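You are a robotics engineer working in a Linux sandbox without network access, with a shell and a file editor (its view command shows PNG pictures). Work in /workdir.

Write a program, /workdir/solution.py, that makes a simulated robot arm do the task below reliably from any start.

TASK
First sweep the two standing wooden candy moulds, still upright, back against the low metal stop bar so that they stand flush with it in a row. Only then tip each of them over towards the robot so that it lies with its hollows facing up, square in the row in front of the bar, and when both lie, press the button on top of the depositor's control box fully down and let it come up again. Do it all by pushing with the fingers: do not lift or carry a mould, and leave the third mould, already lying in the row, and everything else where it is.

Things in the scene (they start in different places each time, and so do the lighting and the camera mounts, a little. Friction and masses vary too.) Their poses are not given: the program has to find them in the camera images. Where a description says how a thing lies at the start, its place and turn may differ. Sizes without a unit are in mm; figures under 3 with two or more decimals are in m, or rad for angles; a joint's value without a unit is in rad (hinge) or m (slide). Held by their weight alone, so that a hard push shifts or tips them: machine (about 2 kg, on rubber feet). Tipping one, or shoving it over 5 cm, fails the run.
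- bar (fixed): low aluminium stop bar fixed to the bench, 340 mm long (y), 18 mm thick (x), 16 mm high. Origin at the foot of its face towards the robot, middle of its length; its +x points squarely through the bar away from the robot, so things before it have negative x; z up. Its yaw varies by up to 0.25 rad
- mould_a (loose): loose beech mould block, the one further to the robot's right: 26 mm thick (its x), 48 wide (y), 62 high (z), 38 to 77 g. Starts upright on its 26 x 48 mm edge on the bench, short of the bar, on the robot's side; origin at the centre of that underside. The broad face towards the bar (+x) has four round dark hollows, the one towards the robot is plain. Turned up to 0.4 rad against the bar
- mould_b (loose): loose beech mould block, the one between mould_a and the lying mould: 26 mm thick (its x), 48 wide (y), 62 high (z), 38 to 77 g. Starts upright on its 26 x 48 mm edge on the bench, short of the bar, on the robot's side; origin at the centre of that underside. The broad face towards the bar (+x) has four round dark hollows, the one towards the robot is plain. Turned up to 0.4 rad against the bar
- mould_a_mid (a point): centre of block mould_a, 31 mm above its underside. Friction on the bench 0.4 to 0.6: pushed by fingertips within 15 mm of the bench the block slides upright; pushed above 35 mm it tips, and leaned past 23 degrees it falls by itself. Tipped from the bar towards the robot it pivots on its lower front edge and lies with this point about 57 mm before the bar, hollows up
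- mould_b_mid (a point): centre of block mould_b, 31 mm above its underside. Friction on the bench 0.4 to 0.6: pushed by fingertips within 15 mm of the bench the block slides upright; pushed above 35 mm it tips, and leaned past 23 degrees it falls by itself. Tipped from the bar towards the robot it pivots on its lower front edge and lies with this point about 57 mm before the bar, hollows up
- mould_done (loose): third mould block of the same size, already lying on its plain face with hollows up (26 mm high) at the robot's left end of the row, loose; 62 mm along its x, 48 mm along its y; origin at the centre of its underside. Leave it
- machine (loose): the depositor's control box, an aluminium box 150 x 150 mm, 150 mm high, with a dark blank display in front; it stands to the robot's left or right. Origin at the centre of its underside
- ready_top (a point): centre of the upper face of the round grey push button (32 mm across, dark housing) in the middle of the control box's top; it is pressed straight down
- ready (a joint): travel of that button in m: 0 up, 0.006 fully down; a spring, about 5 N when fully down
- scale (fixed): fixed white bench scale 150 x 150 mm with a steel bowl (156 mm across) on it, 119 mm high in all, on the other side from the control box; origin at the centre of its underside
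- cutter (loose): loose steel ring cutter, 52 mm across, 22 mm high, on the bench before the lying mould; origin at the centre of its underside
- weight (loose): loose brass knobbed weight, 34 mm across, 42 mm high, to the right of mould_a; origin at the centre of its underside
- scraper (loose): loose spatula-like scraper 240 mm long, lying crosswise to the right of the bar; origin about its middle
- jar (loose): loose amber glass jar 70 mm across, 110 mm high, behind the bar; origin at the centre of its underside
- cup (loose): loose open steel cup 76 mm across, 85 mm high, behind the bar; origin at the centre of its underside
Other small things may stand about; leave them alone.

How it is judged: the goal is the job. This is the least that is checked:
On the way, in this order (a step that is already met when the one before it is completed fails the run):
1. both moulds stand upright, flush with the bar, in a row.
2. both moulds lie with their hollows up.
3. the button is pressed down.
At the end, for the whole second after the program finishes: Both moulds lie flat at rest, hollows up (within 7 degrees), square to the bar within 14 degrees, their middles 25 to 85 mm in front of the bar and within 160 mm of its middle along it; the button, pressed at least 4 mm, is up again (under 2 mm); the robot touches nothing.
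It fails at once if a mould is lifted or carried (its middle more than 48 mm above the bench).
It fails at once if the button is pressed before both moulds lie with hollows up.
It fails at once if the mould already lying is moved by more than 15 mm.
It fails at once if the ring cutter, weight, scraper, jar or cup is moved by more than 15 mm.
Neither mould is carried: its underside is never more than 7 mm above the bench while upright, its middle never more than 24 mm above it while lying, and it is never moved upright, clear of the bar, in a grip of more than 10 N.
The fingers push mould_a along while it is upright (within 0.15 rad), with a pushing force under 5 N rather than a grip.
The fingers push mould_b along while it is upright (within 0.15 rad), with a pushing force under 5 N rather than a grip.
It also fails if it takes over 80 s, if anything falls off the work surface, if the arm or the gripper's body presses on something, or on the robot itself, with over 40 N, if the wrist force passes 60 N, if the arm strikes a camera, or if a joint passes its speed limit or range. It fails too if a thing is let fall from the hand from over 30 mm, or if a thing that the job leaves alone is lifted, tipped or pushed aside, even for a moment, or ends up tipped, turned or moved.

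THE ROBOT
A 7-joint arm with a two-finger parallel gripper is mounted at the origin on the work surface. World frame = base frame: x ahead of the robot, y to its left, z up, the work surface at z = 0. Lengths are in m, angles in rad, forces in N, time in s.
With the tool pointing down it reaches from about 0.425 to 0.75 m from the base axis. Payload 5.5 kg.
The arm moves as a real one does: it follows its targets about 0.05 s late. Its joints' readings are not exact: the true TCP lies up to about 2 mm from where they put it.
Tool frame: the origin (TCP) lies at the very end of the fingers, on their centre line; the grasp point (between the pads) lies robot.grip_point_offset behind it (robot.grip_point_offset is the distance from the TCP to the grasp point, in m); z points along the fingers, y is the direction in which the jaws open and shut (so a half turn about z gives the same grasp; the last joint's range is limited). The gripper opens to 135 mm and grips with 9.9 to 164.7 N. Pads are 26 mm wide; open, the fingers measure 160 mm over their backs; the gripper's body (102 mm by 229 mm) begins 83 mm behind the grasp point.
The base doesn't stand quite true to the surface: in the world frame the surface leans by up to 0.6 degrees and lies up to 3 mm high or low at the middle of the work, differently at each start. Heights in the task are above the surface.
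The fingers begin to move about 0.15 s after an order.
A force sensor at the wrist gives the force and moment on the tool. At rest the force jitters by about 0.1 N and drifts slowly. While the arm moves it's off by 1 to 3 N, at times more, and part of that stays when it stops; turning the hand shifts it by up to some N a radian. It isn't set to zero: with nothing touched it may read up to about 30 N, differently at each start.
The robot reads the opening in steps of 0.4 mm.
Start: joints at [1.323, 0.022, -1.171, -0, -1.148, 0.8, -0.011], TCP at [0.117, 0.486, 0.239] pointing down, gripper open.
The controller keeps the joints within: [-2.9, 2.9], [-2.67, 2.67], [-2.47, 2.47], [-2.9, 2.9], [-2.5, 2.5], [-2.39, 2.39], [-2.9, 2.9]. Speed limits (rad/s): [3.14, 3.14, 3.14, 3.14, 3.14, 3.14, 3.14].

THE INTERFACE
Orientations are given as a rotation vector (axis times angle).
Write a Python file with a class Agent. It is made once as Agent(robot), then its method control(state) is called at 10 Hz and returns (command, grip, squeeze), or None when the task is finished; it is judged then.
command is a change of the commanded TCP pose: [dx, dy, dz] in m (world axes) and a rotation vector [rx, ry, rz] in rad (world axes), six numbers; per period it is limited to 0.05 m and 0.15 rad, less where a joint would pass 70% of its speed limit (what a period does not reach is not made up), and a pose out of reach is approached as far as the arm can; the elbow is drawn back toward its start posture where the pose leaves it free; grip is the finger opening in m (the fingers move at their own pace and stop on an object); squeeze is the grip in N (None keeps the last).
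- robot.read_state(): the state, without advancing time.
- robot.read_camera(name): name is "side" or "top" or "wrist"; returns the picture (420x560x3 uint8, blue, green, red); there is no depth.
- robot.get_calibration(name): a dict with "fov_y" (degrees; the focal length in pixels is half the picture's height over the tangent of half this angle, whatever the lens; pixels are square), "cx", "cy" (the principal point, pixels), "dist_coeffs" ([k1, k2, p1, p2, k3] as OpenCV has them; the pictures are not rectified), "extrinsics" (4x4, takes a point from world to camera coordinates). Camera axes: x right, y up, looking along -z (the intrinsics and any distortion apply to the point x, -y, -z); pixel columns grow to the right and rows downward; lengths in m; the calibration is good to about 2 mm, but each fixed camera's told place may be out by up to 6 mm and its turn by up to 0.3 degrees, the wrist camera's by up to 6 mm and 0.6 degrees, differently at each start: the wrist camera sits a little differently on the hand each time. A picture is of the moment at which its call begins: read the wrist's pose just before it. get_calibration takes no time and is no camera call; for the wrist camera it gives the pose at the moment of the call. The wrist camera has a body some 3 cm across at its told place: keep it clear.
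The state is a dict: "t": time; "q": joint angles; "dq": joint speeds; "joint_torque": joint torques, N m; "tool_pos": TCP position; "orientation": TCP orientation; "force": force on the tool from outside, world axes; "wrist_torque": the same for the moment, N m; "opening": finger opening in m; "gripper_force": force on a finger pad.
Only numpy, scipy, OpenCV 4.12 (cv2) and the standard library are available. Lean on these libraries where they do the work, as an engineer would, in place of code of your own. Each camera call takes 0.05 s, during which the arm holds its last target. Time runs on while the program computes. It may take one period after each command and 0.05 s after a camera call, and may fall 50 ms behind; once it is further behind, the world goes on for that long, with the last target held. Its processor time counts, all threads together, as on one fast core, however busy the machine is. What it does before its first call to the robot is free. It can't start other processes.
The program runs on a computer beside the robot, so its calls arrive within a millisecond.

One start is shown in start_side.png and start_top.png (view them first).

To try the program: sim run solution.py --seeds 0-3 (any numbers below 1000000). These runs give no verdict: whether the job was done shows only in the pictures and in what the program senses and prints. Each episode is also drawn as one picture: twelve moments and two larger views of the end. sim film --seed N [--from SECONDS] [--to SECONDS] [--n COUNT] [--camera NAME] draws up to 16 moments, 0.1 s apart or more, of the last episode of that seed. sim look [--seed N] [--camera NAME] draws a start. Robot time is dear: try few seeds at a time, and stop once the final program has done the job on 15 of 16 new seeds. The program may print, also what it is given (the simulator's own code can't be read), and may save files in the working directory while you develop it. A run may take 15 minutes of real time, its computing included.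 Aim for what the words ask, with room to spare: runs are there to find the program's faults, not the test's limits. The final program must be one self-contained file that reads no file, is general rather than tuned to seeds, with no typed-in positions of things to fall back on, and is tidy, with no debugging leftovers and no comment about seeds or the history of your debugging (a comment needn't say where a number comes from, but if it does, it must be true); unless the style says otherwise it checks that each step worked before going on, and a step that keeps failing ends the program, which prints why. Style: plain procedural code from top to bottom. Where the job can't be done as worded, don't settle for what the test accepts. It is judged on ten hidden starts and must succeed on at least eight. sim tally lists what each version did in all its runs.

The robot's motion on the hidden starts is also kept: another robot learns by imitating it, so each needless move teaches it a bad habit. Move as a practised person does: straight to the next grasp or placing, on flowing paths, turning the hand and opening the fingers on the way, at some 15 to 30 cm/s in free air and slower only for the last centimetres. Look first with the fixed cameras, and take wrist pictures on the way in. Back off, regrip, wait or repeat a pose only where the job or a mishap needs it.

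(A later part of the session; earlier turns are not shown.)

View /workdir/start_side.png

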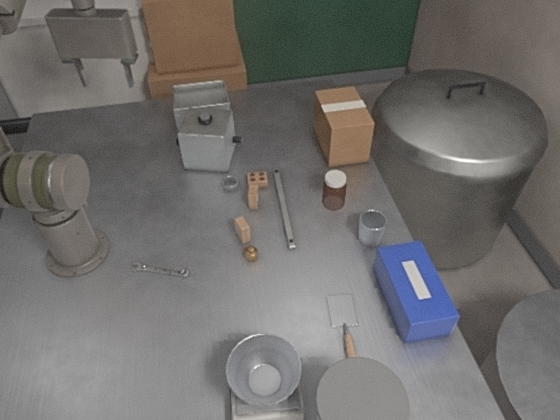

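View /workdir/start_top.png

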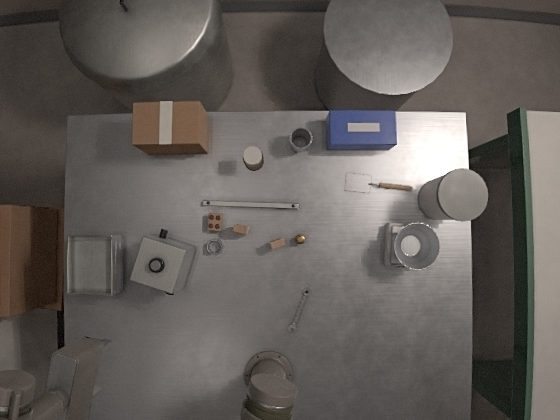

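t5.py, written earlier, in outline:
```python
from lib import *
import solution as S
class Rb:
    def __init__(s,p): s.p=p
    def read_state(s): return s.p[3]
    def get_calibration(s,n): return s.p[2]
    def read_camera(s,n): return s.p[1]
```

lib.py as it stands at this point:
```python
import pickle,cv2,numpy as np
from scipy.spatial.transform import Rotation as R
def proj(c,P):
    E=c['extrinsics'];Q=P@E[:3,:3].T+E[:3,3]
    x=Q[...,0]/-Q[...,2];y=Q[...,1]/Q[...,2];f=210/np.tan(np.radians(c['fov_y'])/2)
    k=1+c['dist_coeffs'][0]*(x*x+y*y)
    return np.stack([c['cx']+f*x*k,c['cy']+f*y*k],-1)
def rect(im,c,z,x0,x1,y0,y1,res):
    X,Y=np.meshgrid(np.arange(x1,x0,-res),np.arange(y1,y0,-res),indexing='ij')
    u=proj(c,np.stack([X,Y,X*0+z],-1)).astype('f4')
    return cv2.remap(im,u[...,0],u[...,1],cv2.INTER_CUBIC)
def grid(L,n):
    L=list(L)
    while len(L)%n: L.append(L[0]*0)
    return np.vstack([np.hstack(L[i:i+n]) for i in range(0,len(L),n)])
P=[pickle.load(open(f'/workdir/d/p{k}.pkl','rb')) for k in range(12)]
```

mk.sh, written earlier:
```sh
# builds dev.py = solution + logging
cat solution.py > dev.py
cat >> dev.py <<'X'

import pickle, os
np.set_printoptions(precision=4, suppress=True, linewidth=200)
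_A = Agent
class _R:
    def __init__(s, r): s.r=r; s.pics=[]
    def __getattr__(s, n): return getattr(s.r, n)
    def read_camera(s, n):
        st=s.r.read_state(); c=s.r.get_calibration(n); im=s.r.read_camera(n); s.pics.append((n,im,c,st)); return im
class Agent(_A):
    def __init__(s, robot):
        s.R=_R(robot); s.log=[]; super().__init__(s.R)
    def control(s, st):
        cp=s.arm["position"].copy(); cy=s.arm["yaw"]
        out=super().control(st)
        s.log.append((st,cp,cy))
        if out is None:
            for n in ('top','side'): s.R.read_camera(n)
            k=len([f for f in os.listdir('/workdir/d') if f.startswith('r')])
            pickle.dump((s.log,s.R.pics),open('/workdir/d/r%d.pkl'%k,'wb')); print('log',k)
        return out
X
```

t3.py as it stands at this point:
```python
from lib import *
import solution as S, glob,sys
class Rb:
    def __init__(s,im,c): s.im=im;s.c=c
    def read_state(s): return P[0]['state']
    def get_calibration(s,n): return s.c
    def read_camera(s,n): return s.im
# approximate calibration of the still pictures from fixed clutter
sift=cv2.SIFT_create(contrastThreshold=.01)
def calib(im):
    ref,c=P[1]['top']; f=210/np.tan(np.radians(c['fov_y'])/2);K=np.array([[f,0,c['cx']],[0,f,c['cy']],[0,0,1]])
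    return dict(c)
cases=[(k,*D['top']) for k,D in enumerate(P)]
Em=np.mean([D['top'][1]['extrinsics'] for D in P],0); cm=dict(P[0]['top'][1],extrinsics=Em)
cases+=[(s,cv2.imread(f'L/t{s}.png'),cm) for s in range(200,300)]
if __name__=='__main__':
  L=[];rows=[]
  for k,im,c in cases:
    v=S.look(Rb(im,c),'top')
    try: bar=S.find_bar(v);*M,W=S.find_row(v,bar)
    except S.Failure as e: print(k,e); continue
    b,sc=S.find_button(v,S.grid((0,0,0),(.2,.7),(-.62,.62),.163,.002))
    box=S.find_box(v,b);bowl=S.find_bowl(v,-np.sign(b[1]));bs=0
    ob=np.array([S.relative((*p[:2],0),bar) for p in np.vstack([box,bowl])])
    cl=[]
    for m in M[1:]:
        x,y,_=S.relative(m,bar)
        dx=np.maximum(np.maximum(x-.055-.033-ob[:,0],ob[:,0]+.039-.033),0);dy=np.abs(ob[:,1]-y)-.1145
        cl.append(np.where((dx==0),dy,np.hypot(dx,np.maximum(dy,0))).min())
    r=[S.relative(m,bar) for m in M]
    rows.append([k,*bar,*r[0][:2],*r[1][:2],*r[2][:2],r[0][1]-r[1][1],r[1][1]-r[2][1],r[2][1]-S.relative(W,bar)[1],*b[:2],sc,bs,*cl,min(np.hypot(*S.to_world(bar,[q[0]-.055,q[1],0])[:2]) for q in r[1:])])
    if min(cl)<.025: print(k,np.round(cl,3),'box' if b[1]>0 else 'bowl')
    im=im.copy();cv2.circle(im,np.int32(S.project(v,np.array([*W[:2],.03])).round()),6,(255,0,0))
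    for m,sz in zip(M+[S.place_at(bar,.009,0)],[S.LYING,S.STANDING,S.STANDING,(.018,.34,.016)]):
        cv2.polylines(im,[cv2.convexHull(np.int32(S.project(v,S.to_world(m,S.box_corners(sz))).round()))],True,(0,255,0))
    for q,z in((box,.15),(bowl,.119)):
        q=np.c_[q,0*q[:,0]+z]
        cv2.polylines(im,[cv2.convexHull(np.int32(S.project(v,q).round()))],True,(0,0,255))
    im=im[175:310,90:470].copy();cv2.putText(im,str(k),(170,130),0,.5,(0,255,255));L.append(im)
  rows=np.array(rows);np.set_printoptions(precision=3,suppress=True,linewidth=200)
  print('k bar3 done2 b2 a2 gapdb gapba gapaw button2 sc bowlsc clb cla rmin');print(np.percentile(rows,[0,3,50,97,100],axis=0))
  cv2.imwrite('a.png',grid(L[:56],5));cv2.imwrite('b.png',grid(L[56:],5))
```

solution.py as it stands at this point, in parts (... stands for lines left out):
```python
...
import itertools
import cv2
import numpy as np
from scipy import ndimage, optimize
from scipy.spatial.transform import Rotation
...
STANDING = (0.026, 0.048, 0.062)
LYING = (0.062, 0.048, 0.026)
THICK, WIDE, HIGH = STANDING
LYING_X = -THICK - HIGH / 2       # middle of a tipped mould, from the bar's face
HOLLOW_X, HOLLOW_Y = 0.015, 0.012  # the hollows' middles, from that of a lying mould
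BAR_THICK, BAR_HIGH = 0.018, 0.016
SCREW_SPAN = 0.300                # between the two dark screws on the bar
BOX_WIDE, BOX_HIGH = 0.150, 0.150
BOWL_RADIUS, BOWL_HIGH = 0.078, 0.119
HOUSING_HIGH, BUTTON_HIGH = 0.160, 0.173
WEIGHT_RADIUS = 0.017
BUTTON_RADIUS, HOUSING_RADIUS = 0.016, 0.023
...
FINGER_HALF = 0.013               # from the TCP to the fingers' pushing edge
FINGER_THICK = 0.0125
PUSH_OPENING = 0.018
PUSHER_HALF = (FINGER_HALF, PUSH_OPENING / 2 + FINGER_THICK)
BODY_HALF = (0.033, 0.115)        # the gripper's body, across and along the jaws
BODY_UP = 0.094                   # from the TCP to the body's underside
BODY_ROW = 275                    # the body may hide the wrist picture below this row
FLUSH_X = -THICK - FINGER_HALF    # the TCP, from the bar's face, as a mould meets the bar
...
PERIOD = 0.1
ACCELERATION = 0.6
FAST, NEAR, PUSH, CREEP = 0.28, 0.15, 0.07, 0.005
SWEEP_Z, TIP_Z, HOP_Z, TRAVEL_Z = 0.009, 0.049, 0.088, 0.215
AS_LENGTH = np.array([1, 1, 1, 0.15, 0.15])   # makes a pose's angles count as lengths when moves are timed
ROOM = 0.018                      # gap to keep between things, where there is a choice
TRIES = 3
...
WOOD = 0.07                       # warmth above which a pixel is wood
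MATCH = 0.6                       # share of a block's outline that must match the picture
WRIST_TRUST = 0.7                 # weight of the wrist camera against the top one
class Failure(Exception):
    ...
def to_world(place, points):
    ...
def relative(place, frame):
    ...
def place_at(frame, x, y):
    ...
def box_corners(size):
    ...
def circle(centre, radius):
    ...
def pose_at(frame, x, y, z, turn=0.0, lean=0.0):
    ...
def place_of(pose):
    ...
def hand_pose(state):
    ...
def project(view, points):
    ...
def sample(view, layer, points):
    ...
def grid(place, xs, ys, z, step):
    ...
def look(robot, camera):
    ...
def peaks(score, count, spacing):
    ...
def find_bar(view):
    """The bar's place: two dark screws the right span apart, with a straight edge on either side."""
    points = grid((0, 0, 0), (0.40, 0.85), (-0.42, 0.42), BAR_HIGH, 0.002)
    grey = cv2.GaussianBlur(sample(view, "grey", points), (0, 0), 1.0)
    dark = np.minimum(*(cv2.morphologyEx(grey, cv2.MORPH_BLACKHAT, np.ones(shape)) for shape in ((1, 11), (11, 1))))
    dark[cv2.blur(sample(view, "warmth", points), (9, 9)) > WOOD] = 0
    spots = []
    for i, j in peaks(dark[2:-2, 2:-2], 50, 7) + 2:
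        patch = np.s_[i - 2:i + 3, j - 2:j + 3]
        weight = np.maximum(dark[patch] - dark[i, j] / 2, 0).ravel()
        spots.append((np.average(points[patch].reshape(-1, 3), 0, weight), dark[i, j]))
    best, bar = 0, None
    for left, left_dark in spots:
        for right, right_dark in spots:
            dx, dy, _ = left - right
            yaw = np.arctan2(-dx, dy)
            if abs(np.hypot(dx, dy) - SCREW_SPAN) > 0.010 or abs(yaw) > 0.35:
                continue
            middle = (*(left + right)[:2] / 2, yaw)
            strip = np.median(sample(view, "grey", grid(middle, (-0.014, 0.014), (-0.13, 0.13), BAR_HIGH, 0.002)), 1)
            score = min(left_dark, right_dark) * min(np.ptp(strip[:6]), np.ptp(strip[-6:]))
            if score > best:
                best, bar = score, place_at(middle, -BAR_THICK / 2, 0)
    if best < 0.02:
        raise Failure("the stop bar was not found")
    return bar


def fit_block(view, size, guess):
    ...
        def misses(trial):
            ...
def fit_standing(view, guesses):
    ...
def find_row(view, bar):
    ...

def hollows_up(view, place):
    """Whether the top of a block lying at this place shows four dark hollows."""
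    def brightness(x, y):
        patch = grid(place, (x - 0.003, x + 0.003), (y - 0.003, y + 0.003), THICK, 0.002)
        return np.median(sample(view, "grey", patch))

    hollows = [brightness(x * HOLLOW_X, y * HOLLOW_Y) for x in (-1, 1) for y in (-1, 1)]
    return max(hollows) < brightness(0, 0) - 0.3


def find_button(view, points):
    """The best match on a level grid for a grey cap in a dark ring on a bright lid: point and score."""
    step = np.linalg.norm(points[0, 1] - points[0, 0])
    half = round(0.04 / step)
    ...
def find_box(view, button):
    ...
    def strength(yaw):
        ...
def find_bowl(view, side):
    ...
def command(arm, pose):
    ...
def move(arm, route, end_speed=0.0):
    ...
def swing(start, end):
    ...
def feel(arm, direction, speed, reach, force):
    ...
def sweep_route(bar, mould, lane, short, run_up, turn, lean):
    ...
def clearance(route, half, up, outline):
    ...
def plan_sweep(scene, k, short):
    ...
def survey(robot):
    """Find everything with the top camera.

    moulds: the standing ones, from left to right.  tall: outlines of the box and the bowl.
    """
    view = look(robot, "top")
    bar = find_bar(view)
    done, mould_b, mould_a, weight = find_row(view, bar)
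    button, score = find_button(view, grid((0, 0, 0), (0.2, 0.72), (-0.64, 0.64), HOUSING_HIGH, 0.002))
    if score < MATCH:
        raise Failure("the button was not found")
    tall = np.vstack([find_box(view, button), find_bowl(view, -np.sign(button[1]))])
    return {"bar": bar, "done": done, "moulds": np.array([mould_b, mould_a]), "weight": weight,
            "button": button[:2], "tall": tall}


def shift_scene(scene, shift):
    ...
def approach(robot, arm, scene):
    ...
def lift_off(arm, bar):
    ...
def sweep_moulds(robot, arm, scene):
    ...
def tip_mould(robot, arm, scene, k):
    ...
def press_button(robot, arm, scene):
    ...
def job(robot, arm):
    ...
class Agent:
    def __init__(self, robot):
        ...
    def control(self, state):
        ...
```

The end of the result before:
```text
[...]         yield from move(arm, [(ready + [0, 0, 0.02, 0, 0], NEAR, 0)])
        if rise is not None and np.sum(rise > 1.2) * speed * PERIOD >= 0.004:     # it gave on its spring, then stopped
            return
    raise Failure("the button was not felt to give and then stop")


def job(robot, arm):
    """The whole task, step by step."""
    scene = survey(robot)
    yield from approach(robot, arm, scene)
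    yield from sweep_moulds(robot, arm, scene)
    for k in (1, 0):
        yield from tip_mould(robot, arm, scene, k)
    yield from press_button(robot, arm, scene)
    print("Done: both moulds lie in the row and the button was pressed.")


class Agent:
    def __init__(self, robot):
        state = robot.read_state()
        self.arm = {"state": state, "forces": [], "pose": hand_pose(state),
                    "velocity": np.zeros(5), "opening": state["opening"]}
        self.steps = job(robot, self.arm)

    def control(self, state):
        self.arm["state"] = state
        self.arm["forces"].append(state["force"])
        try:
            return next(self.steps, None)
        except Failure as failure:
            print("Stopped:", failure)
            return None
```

```bash
cd /workdir; sed -i "s/^MATCH = 0.6  .*/MATCH = 0.6                       # least score (0 to 1) at which a model counts as found in a picture/; s/^HOLLOW_X, HOLLOW_Y = 0.015, 0.012 .*/HOLLOW_X, HOLLOW_Y = 0.015, 0.012  # from a lying mould's middle to those of its hollows/" solution.py
python3 - <<'E'
from t3 import *
o=[]
for k,im,c in cases:
    sc=S.survey(Rb(im,c));b=sc['bar']
    for m in sc['moulds']:
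        y=S.relative(m,b)[1];o.append((round(S.clearance([(S.pose_at(b,x,y,.05),0,0) for x in(-.055,.025)],S.BODY_HALF,.094,sc['tall']),3),k))
print(sorted(o)[:4])
E
sim run solution.py --seeds 5000-5007 | grep -v -e drawn -e printed
```

```text
[(np.float64(0.028), 230), (np.float64(0.028), 276), (np.float64(0.036), 228), (np.float64(0.036), 296)]
seed 5000: ran (25.79 s, 0.09 s of it while the program computed)
  peaks (forces smoothed over 0.04 s; joint_speed as a share of its limit): {'wrist_N': 16.03, 'joint_speed': 0.24}
    Done: both moulds lie in the row and the button was pressed.
seed 5001: ran (25.38 s, 0.08 s of it while the program computed)
  peaks (forces smoothed over 0.04 s; joint_speed as a share of its limit): {'wrist_N': 12.18, 'joint_speed': 0.17}
    Done: both moulds lie in the row and the button was pressed.
seed 5002: ran (19.31 s, 0.06 s of it while the program computed)
  peaks (forces smoothed over 0.04 s; joint_speed as a share of its limit): {'wrist_N': 3.86, 'joint_speed': 0.22}
    Stopped: a tipped mould neither lies with its hollows up nor stands
seed 5003: ran (24.18 s, 0.08 s of it while the program computed)
  peaks (forces smoothed over 0.04 s; joint_speed as a share of its limit): {'wrist_N': 10.67, 'joint_speed': 0.2}
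    Done: both moulds lie in the row and the button was pressed.
seed 5004: ran (26.77 s, 0.07 s of it while the program computed)
  peaks (forces smoothed over 0.04 s; joint_speed as a share of its limit): {'wrist_N': 12.99, 'joint_speed': 0.17}
    Done: both moulds lie in the row and the button was pressed.
seed 5005: ran (25.37 s, 0.07 s of it while the program computed)
  peaks (forces smoothed over 0.04 s; joint_speed as a share of its limit): {'wrist_N': 9.26, 'joint_speed': 0.23}
    Done: both moulds lie in the row and the button was pressed.
seed 5006: ran (25.58 s, 0.08 s of it while the program computed)
  peaks (forces smoothed over 0.04 s; joint_speed as a share of its limit): {'wrist_N': 14.12, 'joint_speed': 0.17}
    Done: both moulds lie in the row and the button was pressed.
seed 5007: ran (25.69 s, 0.09 s of it while the program computed)
  peaks (forces smoothed over 0.04 s; joint_speed as a share of its limit): {'wrist_N': 11.29, 'joint_speed': 0.18}
    Done: both moulds lie in the row and the button was pressed.
8 run
```

```bash
cd /workdir; cp $(ls -t pics/film_*_5002.png | head -1) a.png; sh mk.sh; sim run dev.py --seeds 5002 | grep -v drawn
```

View /workdir/a.png

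```text
seed 5002: ran (19.41 s, 0.06 s of it while the program computed)
  peaks (forces smoothed over 0.04 s; joint_speed as a share of its limit): {'wrist_N': 3.86, 'joint_speed': 0.22}
  printed:
    Stopped: a tipped mould neither lies with its hollows up nor stands
    log 15
1 run
```

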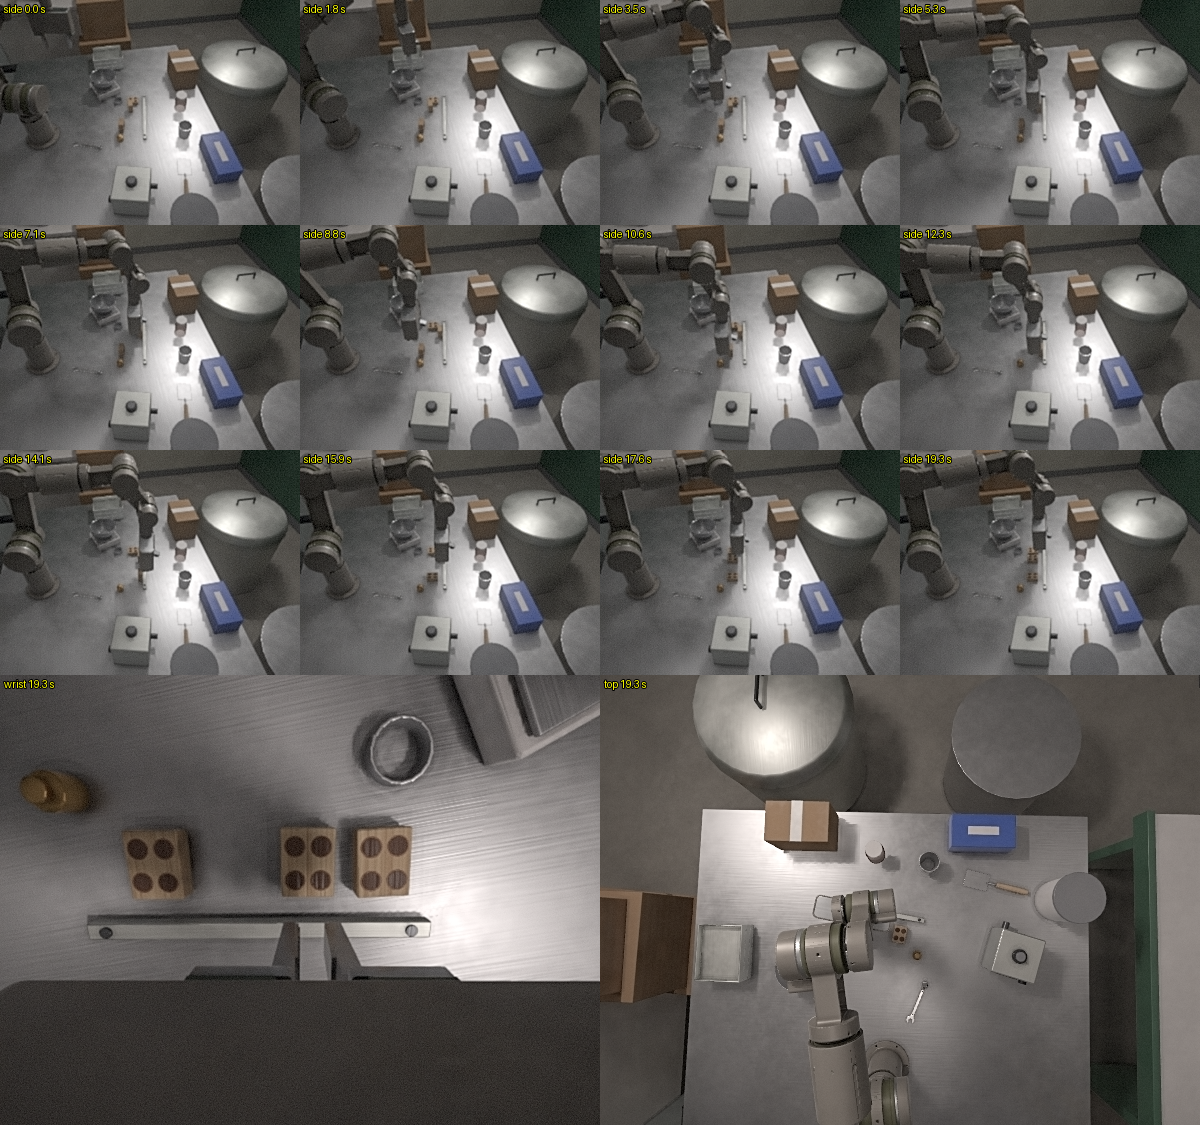

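```bash
cd /workdir; cat > t9.py <<'E'
from t5 import *
np.set_printoptions(precision=2,suppress=True,linewidth=200)
L=[]
for k in (1,2,3,4,6,7,8,9,10,11,12,13,14,15):
    log,pics=load(k);w=[p for p in pics if p[0]=='wrist'];top=[p for p in pics if p[0]=='top'][0]
    bar=S.survey(Rb(top))['bar']
    for p in w[2:4]:
        v=S.look(Rb(p),'wrist');y=S.relative(S.place_of(S.hand_pose(p[3])),bar)[1]
        pl,m=S.fit_block(v,S.LYING,S.place_at(bar,-.057,y))
        br=lambda x,y:np.median(S.sample(v,'grey',S.grid(pl,(x-.003,x+.003),(y-.003,y+.003),.026,.002)))
        print(k,round(m,2),br(0,0)-np.array([br(a*.015,b*.012) for a in(-1,1) for b in(-1,1)]),np.array([br(0,b*.012)-br(a*.015,b*.012) for a in(-1,1) for b in(-1,1)]))
    if k==15:
        a=w[3][1].copy();a[np.abs(v['edge'])<.5]=(0,255,0);cv2.imwrite('a.png',cv2.resize(a[100:260,80:440],None,fx=3,fy=3))
E
python3 t9.py
```

View /workdir/a.png

```text
1 1.0 [0.71 0.65 0.72 0.7 ] [0.74 0.68 0.74 0.74]
1 1.0 [0.85 0.74 0.76 0.69] [0.88 0.69 0.79 0.63]
2 1.0 [0.65 0.62 0.67 0.65] [0.66 0.62 0.68 0.66]
2 1.0 [0.63 0.61 0.77 0.68] [0.64 0.62 0.78 0.69]
3 1.0 [0.58 0.53 0.58 0.62] [0.55 0.5  0.55 0.59]
3 1.0 [0.55 0.66 0.58 0.57] [0.52 0.59 0.55 0.51]
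4 1.0 [0.73 0.63 0.73 0.75] [0.76 0.68 0.77 0.8 ]
4 1.0 [0.81 0.71 0.85 0.74] [0.77 0.76 0.81 0.79]
6 1.0 [0.49 0.45 0.61 0.59] [0.49 0.49 0.61 0.63]
6 1.0 [0.55 0.41 0.52 0.38] [0.5  0.51 0.48 0.48]
7 1.0 [0.85 0.81 0.81 0.89] [0.86 0.74 0.81 0.82]
7 1.0 [0.77 0.82 0.83 0.75] [0.81 0.76 0.87 0.69]
8 1.0 [0.58 0.75 0.58 0.64] [0.71 0.87 0.7  0.76]
8 1.0 [0.58 0.7  0.41 0.4 ] [0.86 0.76 0.69 0.46]
9 1.0 [0.65 0.7  0.69 0.81] [0.68 0.65 0.71 0.77]
9 0.98 [0.65 0.68 0.68 0.68] [0.6  0.63 0.64 0.63]
10 1.0 [0.71 0.79 0.75 0.73] [0.72 0.83 0.76 0.76]
10 1.0 [0.68 0.74 0.64 0.6 ] [0.79 0.81 0.75 0.67]
11 1.0 [0.64 0.52 0.78 0.71] [0.66 0.57 0.81 0.77]
11 1.0 [0.59 0.58 0.7  0.59] [0.6  0.62 0.7  0.63]
12 1.0 [0.63 0.65 0.6  0.72] [0.64 0.64 0.61 0.72]
12 1.0 [0.58 0.67 0.58 0.63] [0.55 0.71 0.55 0.67]
13 0.95 [0.74 0.67 0.6  0.83] [0.75 0.64 0.61 0.79]
13 0.88 [0.68 0.69 0.62 0.69] [0.62 0.7  0.57 0.69]
14 1.0 [1.09 1.02 0.7  0.78] [1.08 1.03 0.69 0.79]
14 1.0 [0.93 0.93 1.   0.57] [0.94 0.93 1.   0.57]
15 1.0 [0.94 0.62 0.79 0.47] [0.75 0.74 0.61 0.59]
15 1.0 [0.76 0.62 0.8  0.11] [0.72 0.87 0.76 0.36]
```

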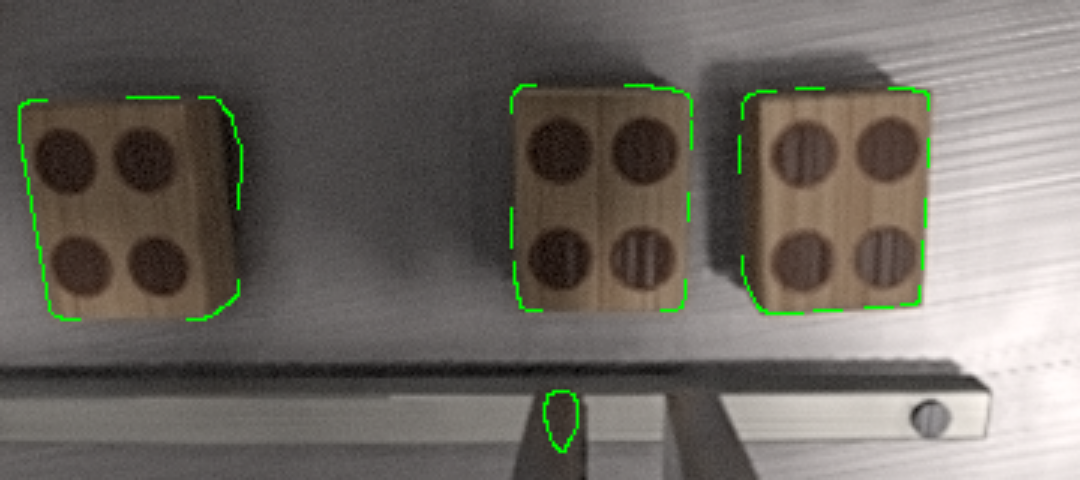

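```bash
cd /workdir; python3 - <<'E'
s=open('solution.py').read()
a='''    hollows = [brightness(x * HOLLOW_X, y * HOLLOW_Y) for x in (-1, 1) for y in (-1, 1)]
    return max(hollows) < brightness(0, 0) - 0.3
'''
assert a in s
s=s.replace(a,'''    contrasts = [brightness(x, y) - brightness(0, y) for x in (-HOLLOW_X, HOLLOW_X) for y in (-HOLLOW_Y, HOLLOW_Y)]
    return np.mean(np.abs(contrasts)) > 0.15      # glare can make a hollow as light as the wood, or lighter
''').replace("shows four dark hollows.","shows hollows.")
open('solution.py','w').write(s)
E
for s in $(seq 300 599); do f=$(sim look --seed $s --camera top | awk '{print $2}'); mv $f L/t$s.png; done
cat > t10.py <<'E'
from t3 import *
cases+=[(s,cv2.imread(f'L/t{s}.png'),cm) for s in range(300,600)]
L=[]
for k,im,c in cases:
    bad=None
    try:
        sc=S.survey(Rb(im,c));bar=sc['bar'];d,b,a,w=[S.relative(q,bar) for q in (sc['done'],*sc['moulds'],sc['weight'])]
        if not(-.065<d[0]<-.05 and .111<d[1]<.134 and 0.005<b[1]<.06 and -.112<a[1]<-.042 and w[1]<-.14 and -.148<min(a[0],b[0]) and max(a[0],b[0])<-.055 and abs(sc['button'][1])>.22): bad=str(np.round([d,b,a,w],3)[:,:2].ravel())+str(sc['button'])
        for j in(0,1):
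            r=S.plan_sweep(sc,j,.01 if j==0 else .003);g=S.clearance(r,S.BODY_HALF,.094,sc['tall'])
            if g<.008: print(k,'tight',j,round(g,3))
    except S.Failure as e: bad=e
    if bad:
        print(k,bad);a=cv2.resize(im[140:320,110:450],None,fx=2,fy=2,interpolation=cv2.INTER_CUBIC);cv2.putText(a,str(k),(5,20),0,.7,(0,255,255));L.append(a)
if L: cv2.imwrite('a.png',grid(L,2))
E
python3 t10.py
```

```text
312 [-0.057  0.122 -0.064  0.06  -0.098 -0.092 -0.088 -0.174][0.386 0.392]
329 there is no room for the hand behind a mould
346 there is no room for the hand behind a mould
349 [-0.045  0.137 -0.123  0.043 -0.077 -0.072 -0.106 -0.158][ 0.37 -0.5 ]
358 the button was not found
374 [-0.045  0.122 -0.124  0.028 -0.083 -0.051 -0.09  -0.176][0.46 0.38]
380 there is no room for the hand behind a mould
465 there is no room for the hand behind a mould
593 there is no room for the hand behind a mould
594 there is no room for the hand behind a mould
```

View /workdir/a.png

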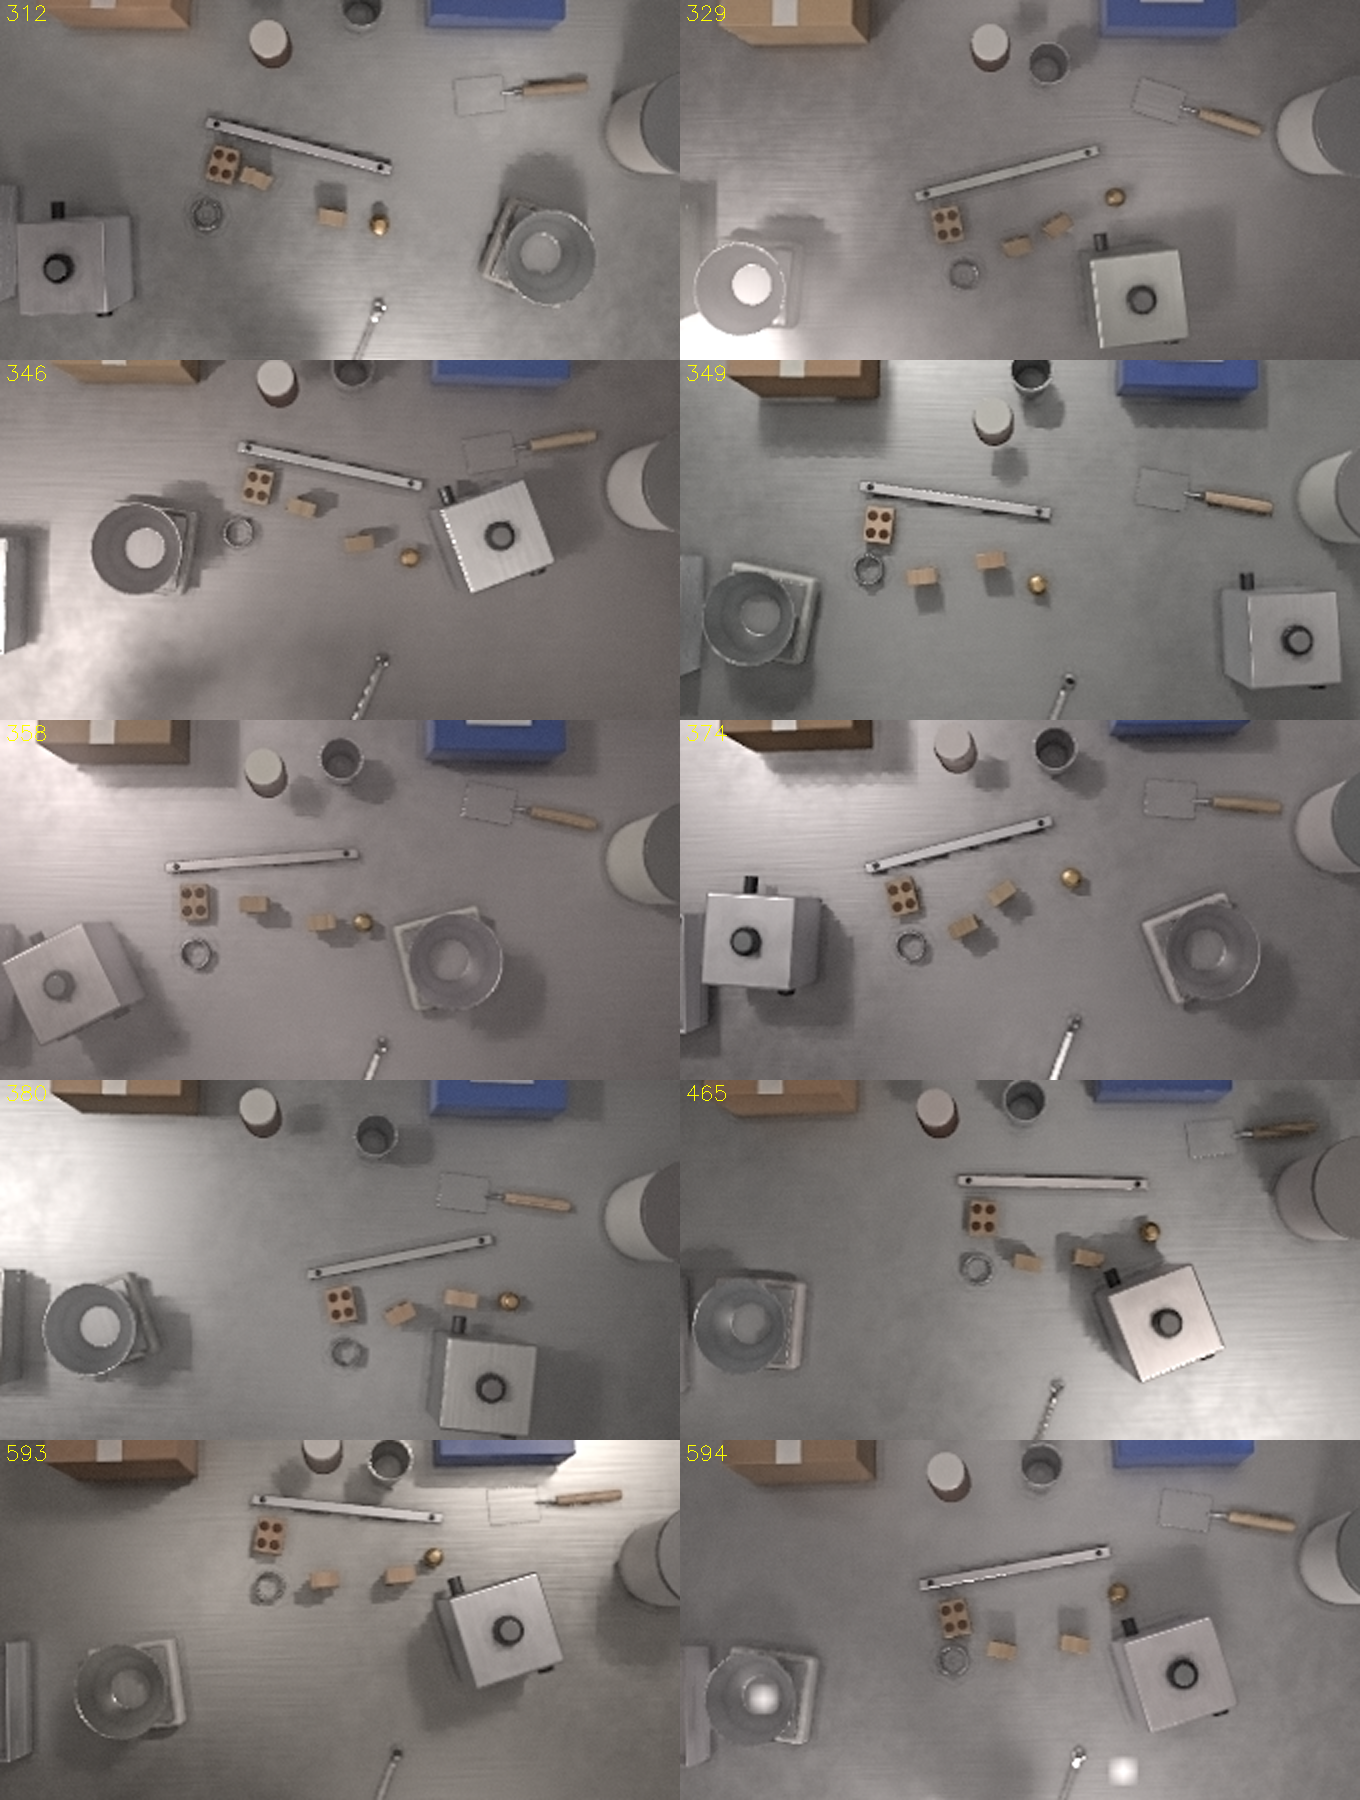

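```bash
cd /workdir; python3 - <<'E'
s=open('solution.py').read()
def rep(a,b):
    global s
    assert s.count(a)==1,a
    s=s.replace(a,b)
rep('''            strip = np.median(sample(view, "grey", grid(middle, (-0.014, 0.014), (-0.13, 0.13), BAR_HIGH, 0.002)), 1)
            score = min(left_dark, right_dark) * min(np.ptp(strip[:6]), np.ptp(strip[-6:]))
''','''            strip = sample(view, "grey", grid(middle, (-0.014, 0.014), (-0.13, 0.13), BAR_HIGH, 0.002))
            across = np.median(strip, 1)
            sides = min(np.ptp(across[:6]), np.ptp(across[-6:]))
            uneven = np.ptp(strip[5:10], 0).mean()
            score = min(left_dark, right_dark) * sides / (1 + uneven / 0.1)
''')
rep("if best < 0.02:","if best < 0.008:")
rep("with a straight edge on either side.","on an even strip with straight sides.")
rep('''    button, score = find_button(view, grid((0, 0, 0), (0.2, 0.72), (-0.64, 0.64), HOUSING_HIGH, 0.002))
''','''    area = grid((0, 0, 0), (0.2, 0.72), (-0.64, 0.64), HOUSING_HIGH, 0.002)
    button, score = find_button(view, area)
    if score < MATCH:             # glare can hide it from above
        button, score = find_button(look(robot, "side"), area)
''')
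rep("Find everything with the top camera.","Find everything with the fixed cameras.")
open('solution.py','w').write(s)
open('sd.py','w').write(s.replace("    if best < 0.008:","    BEST.append(best)\n    if best < 0.008:")+"\nBEST=[]\n")
E
python3 t10.py; python3 - <<'E'
from t3 import *
import sd
cases+=[(s,cv2.imread(f'L/t{s}.png'),cm) for s in range(300,600)]
for k,im,c in cases: sd.find_bar(sd.look(Rb(im,c),'top'))
print(np.sort(sd.BEST)[:6],np.median(sd.BEST))
A=S.grid((0,0,0),(.2,.72),(-.64,.64),.16,.002)
for D in P:
    a,p=S.find_button(S.look(Rb(*D['top']),'top'),A);b,q=S.find_button(S.look(Rb(*D['side']),'side'),A);print(a.round(2),(b-a).round(3),round(p,2),round(q,2))
E
```

```text
312 [-0.057  0.122 -0.064  0.06  -0.098 -0.092 -0.088 -0.174][0.386 0.392]
329 there is no room for the hand behind a mould
346 there is no room for the hand behind a mould
358 the button was not found
380 there is no room for the hand behind a mould
465 there is no room for the hand behind a mould
593 there is no room for the hand behind a mould
594 there is no room for the hand behind a mould
[0.04075441 0.04475089 0.0465637  0.04979196 0.05008812 0.0516989 ] 0.13901359
[ 0.42 -0.47  0.16] [-0.004 -0.002  0.   ] 0.9 0.89
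[ 0.48 -0.46  0.16] [ 0.002 -0.014  0.   ] 0.81 0.85
[ 0.43 -0.28  0.16] [-0.002  0.     0.   ] 0.89 0.9
[0.52 0.35 0.16] [ 0.    -0.012  0.   ] 0.82 0.89
[0.4  0.4  0.16] [-0.004  0.01   0.   ] 0.85 0.95
[ 0.44 -0.39  0.16] [0.004 0.002 0.   ] 0.9 0.86
[0.41 0.32 0.16] [0.008 0.006 0.   ] 0.87 0.82
[0.38 0.35 0.16] [-0.004  0.004  0.   ] 0.84 0.82
[ 0.4  -0.44  0.16] [ 0.    -0.002  0.   ] 0.9 0.8
[ 0.47 -0.46  0.16] [-0.008 -0.002  0.   ] 0.9 0.91
[0.44 0.32 0.16] [-0.004  0.014  0.   ] 0.92 0.9
[0.41 0.34 0.16] [0.006 0.    0.   ] 0.89 0.89
```

```bash
cd /workdir; sim run solution.py --seeds 358,5002 | grep -v -e drawn -e printed; sim run solution.py --seeds 7000-7007 | grep -v -e drawn -e printed
```

```text
seed 358: ran (25.27 s, 0.07 s of it while the program computed)
  peaks (forces smoothed over 0.04 s; joint_speed as a share of its limit): {'wrist_N': 15.55, 'joint_speed': 0.16}
    Done: both moulds lie in the row and the button was pressed.
seed 5002: ran (25.66 s, 0.06 s of it while the program computed)
  peaks (forces smoothed over 0.04 s; joint_speed as a share of its limit): {'wrist_N': 15.51, 'joint_speed': 0.22}
    Done: both moulds lie in the row and the button was pressed.
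2 run
seed 7000: ran (26.39 s, 0.09 s of it while the program computed)
  peaks (forces smoothed over 0.04 s; joint_speed as a share of its limit): {'wrist_N': 10.18, 'joint_speed': 0.2}
    Done: both moulds lie in the row and the button was pressed.
seed 7001: ran (25.38 s, 0.08 s of it while the program computed)
  peaks (forces smoothed over 0.04 s; joint_speed as a share of its limit): {'wrist_N': 10.27, 'joint_speed': 0.17}
    Done: both moulds lie in the row and the button was pressed.
seed 7002: ran (24.29 s, 0.09 s of it while the program computed)
  peaks (forces smoothed over 0.04 s; joint_speed as a share of its limit): {'wrist_N': 11.73, 'joint_speed': 0.19}
    Done: both moulds lie in the row and the button was pressed.
seed 7003: ran (25.49 s, 0.09 s of it while the program computed)
  peaks (forces smoothed over 0.04 s; joint_speed as a share of its limit): {'wrist_N': 9.18, 'joint_speed': 0.25}
    Done: both moulds lie in the row and the button was pressed.
seed 7004: ran (24.86 s, 0.06 s of it while the program computed)
  peaks (forces smoothed over 0.04 s; joint_speed as a share of its limit): {'wrist_N': 12.63, 'joint_speed': 0.21}
    Done: both moulds lie in the row and the button was pressed.
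seed 7005: ran (23.98 s, 0.08 s of it while the program computed)
  peaks (forces smoothed over 0.04 s; joint_speed as a share of its limit): {'wrist_N': 12.95, 'joint_speed': 0.18}
    Done: both moulds lie in the row and the button was pressed.
seed 7006: ran (25.07 s, 0.07 s of it while the program computed)
  peaks (forces smoothed over 0.04 s; joint_speed as a share of its limit): {'wrist_N': 11.14, 'joint_speed': 0.18}
    Done: both moulds lie in the row and the button was pressed.
seed 7007: ran (24.27 s, 0.07 s of it while the program computed)
  peaks (forces smoothed over 0.04 s; joint_speed as a share of its limit): {'wrist_N': 12.67, 'joint_speed': 0.17}
    Done: both moulds lie in the row and the button was pressed.
8 run
```

```bash
cd /workdir; sim run solution.py --seeds 7008-7015 | grep -v -e drawn -e printed; sim tally | tail -4; python3 -c "
from lib import *
import glob
L=[]
for s in range(7000,7016):
    im=cv2.imread(glob.glob(f'pics/film_*_{s}.png')[0]);a=np.hstack([cv2.resize(im[675:1125,:600],(320,240)),cv2.resize(im[845:1005,770:1010],(360,240),interpolation=cv2.INTER_CUBIC)]);cv2.putText(a,str(s),(5,230),0,.7,(0,255,255),2);L.append(a)
cv2.imwrite('a.png',grid(L,3))"; grep -n -i -e dbg -e seed solution.py; awk 'length>120' solution.py
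```

View /workdir/a.png

```text
seed 7008: ran (24.39 s, 0.09 s of it while the program computed)
  peaks (forces smoothed over 0.04 s; joint_speed as a share of its limit): {'wrist_N': 10.97, 'joint_speed': 0.19}
    Done: both moulds lie in the row and the button was pressed.
seed 7009: ran (26.09 s, 0.09 s of it while the program computed)
  peaks (forces smoothed over 0.04 s; joint_speed as a share of its limit): {'wrist_N': 15.91, 'joint_speed': 0.17}
    Done: both moulds lie in the row and the button was pressed.
seed 7010: ran (25.19 s, 0.09 s of it while the program computed)
  peaks (forces smoothed over 0.04 s; joint_speed as a share of its limit): {'wrist_N': 11.27, 'joint_speed': 0.16}
    Done: both moulds lie in the row and the button was pressed.
seed 7011: ran (25.18 s, 0.08 s of it while the program computed)
  peaks (forces smoothed over 0.04 s; joint_speed as a share of its limit): {'wrist_N': 15.52, 'joint_speed': 0.19}
    Done: both moulds lie in the row and the button was pressed.
seed 7012: ran (26.57 s, 0.07 s of it while the program computed)
  peaks (forces smoothed over 0.04 s; joint_speed as a share of its limit): {'wrist_N': 14.9, 'joint_speed': 0.19}
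    Done: both moulds lie in the row and the button was pressed.
seed 7013: ran (25.38 s, 0.08 s of it while the program computed)
  peaks (forces smoothed over 0.04 s; joint_speed as a share of its limit): {'wrist_N': 9.55, 'joint_speed': 0.19}
    Done: both moulds lie in the row and the button was pressed.
seed 7014: ran (25.18 s, 0.08 s of it while the program computed)
  peaks (forces smoothed over 0.04 s; joint_speed as a share of its limit): {'wrist_N': 13.63, 'joint_speed': 0.17}
    Done: both moulds lie in the row and the button was pressed.
seed 7015: ran (26.08 s, 0.08 s of it while the program computed)
  peaks (forces smoothed over 0.04 s; joint_speed as a share of its limit): {'wrist_N': 11.53, 'joint_speed': 0.2}
    Done: both moulds lie in the row and the button was pressed.
8 run
version 6, dev.py: 6 runs, on seeds 201,208,217,230,242,244; peak wrist force 18 N, highest fall 0 mm, largest shift of a thing to be left alone 0 mm
version 7, solution.py: 8 runs, on seeds 5000-5007; peak wrist force 16 N, highest fall 0 mm, largest shift of a thing to be left alone 0 mm
version 8, dev.py: 1 runs, on seeds 5002; peak wrist force 4 N, highest fall 0 mm, largest shift of a thing to be left alone 0 mm
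version 9, solution.py as it stands: 18 runs, on seeds 358,5002,7000-7015; peak wrist force 16 N, highest fall 0 mm, largest shift of a thing to be left alone 0 mm
```

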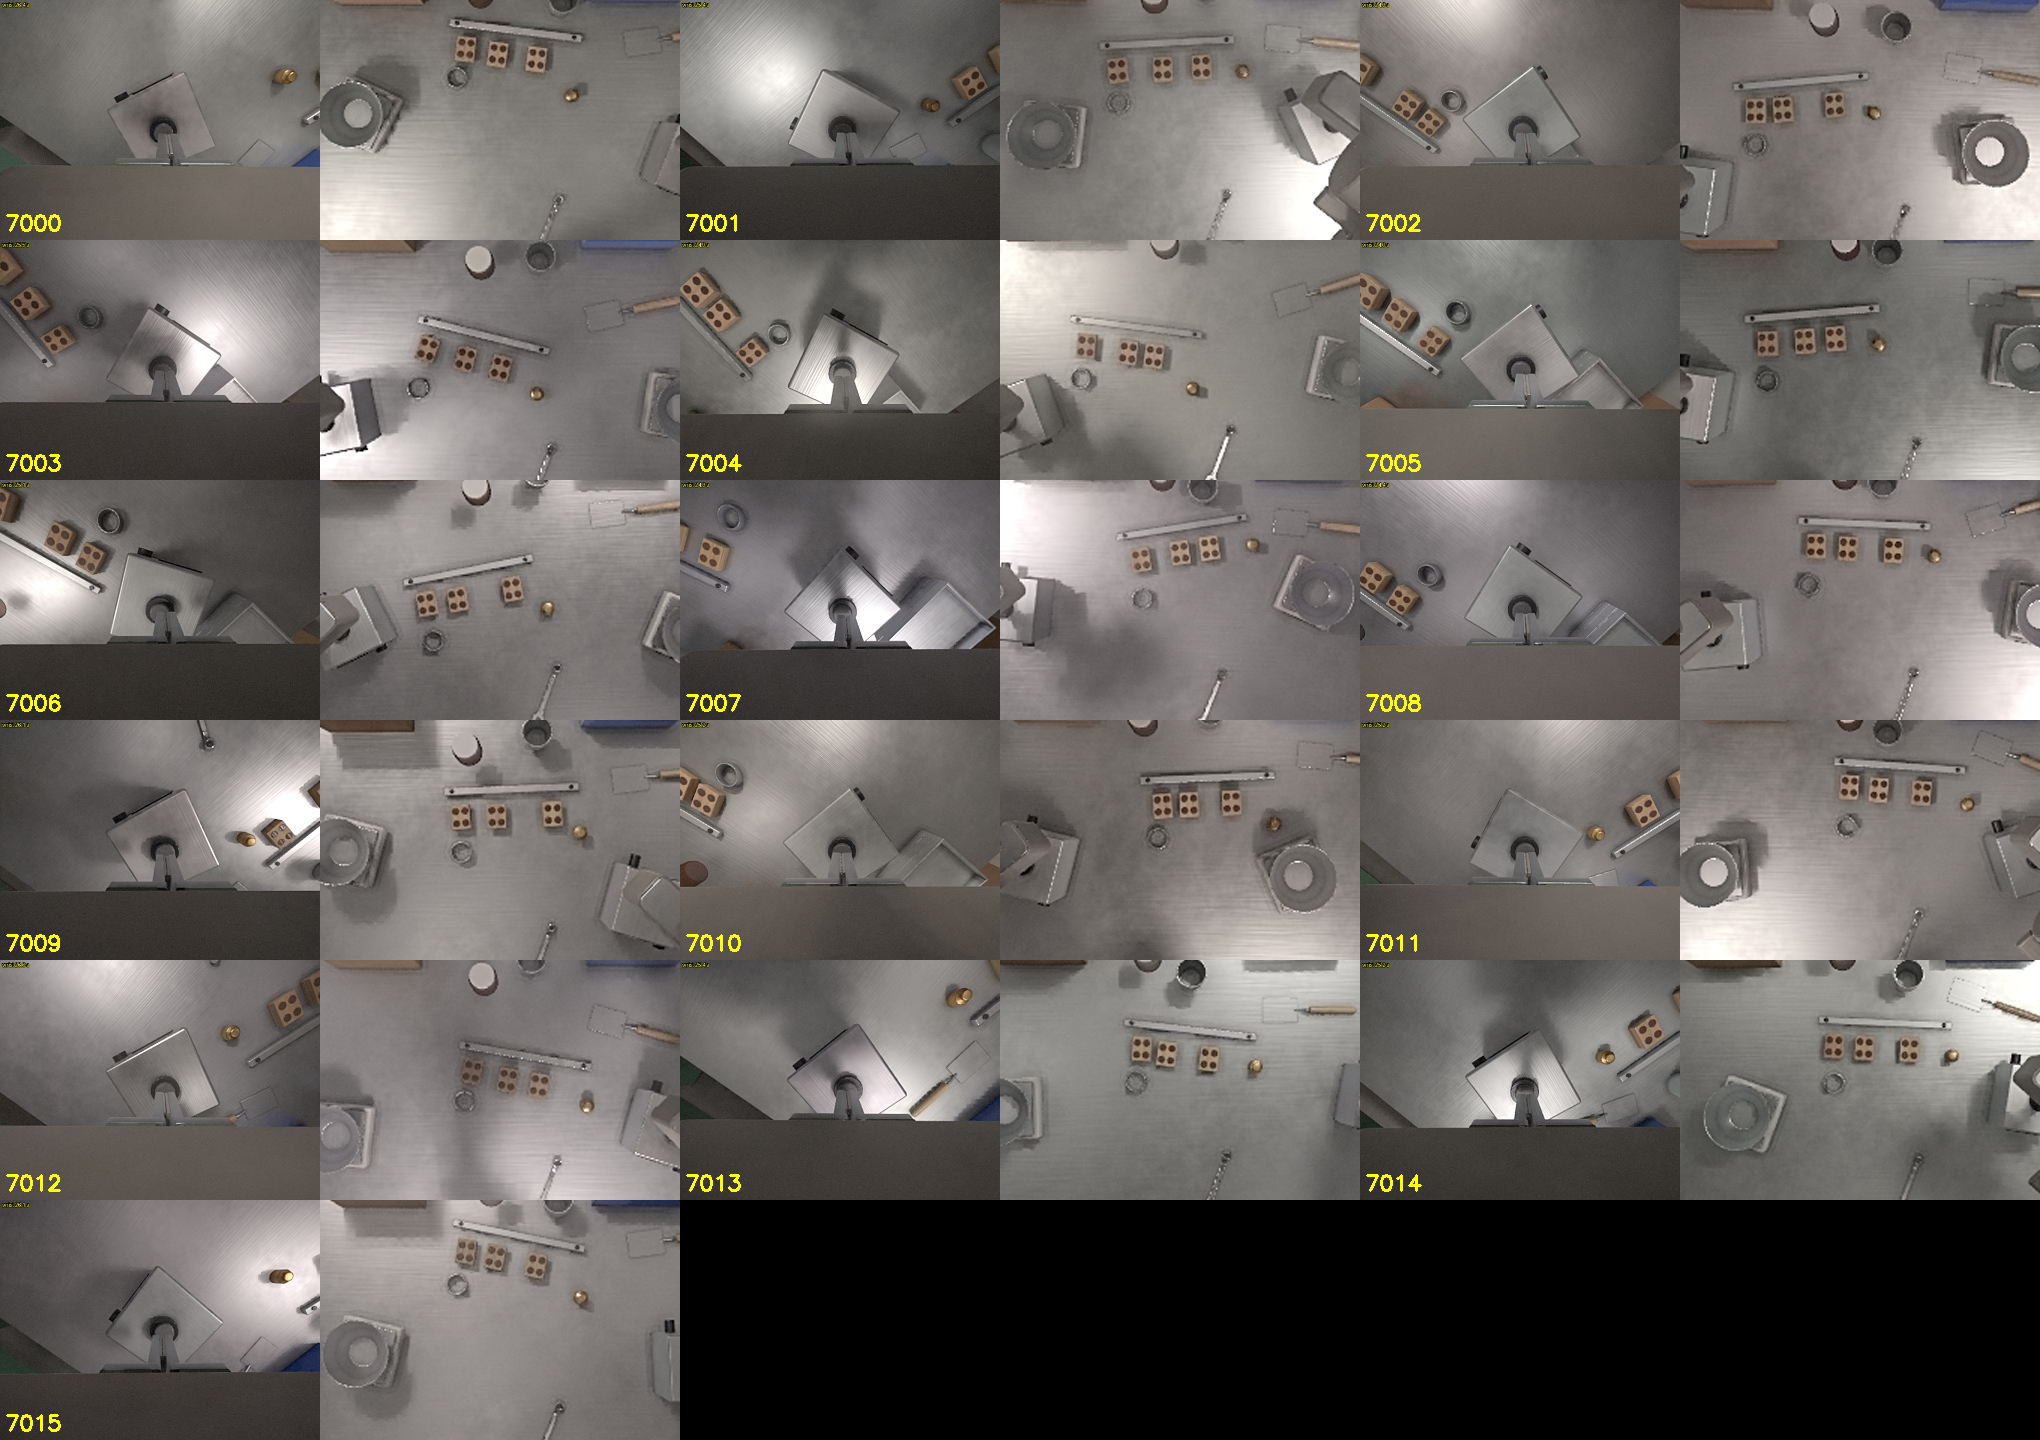

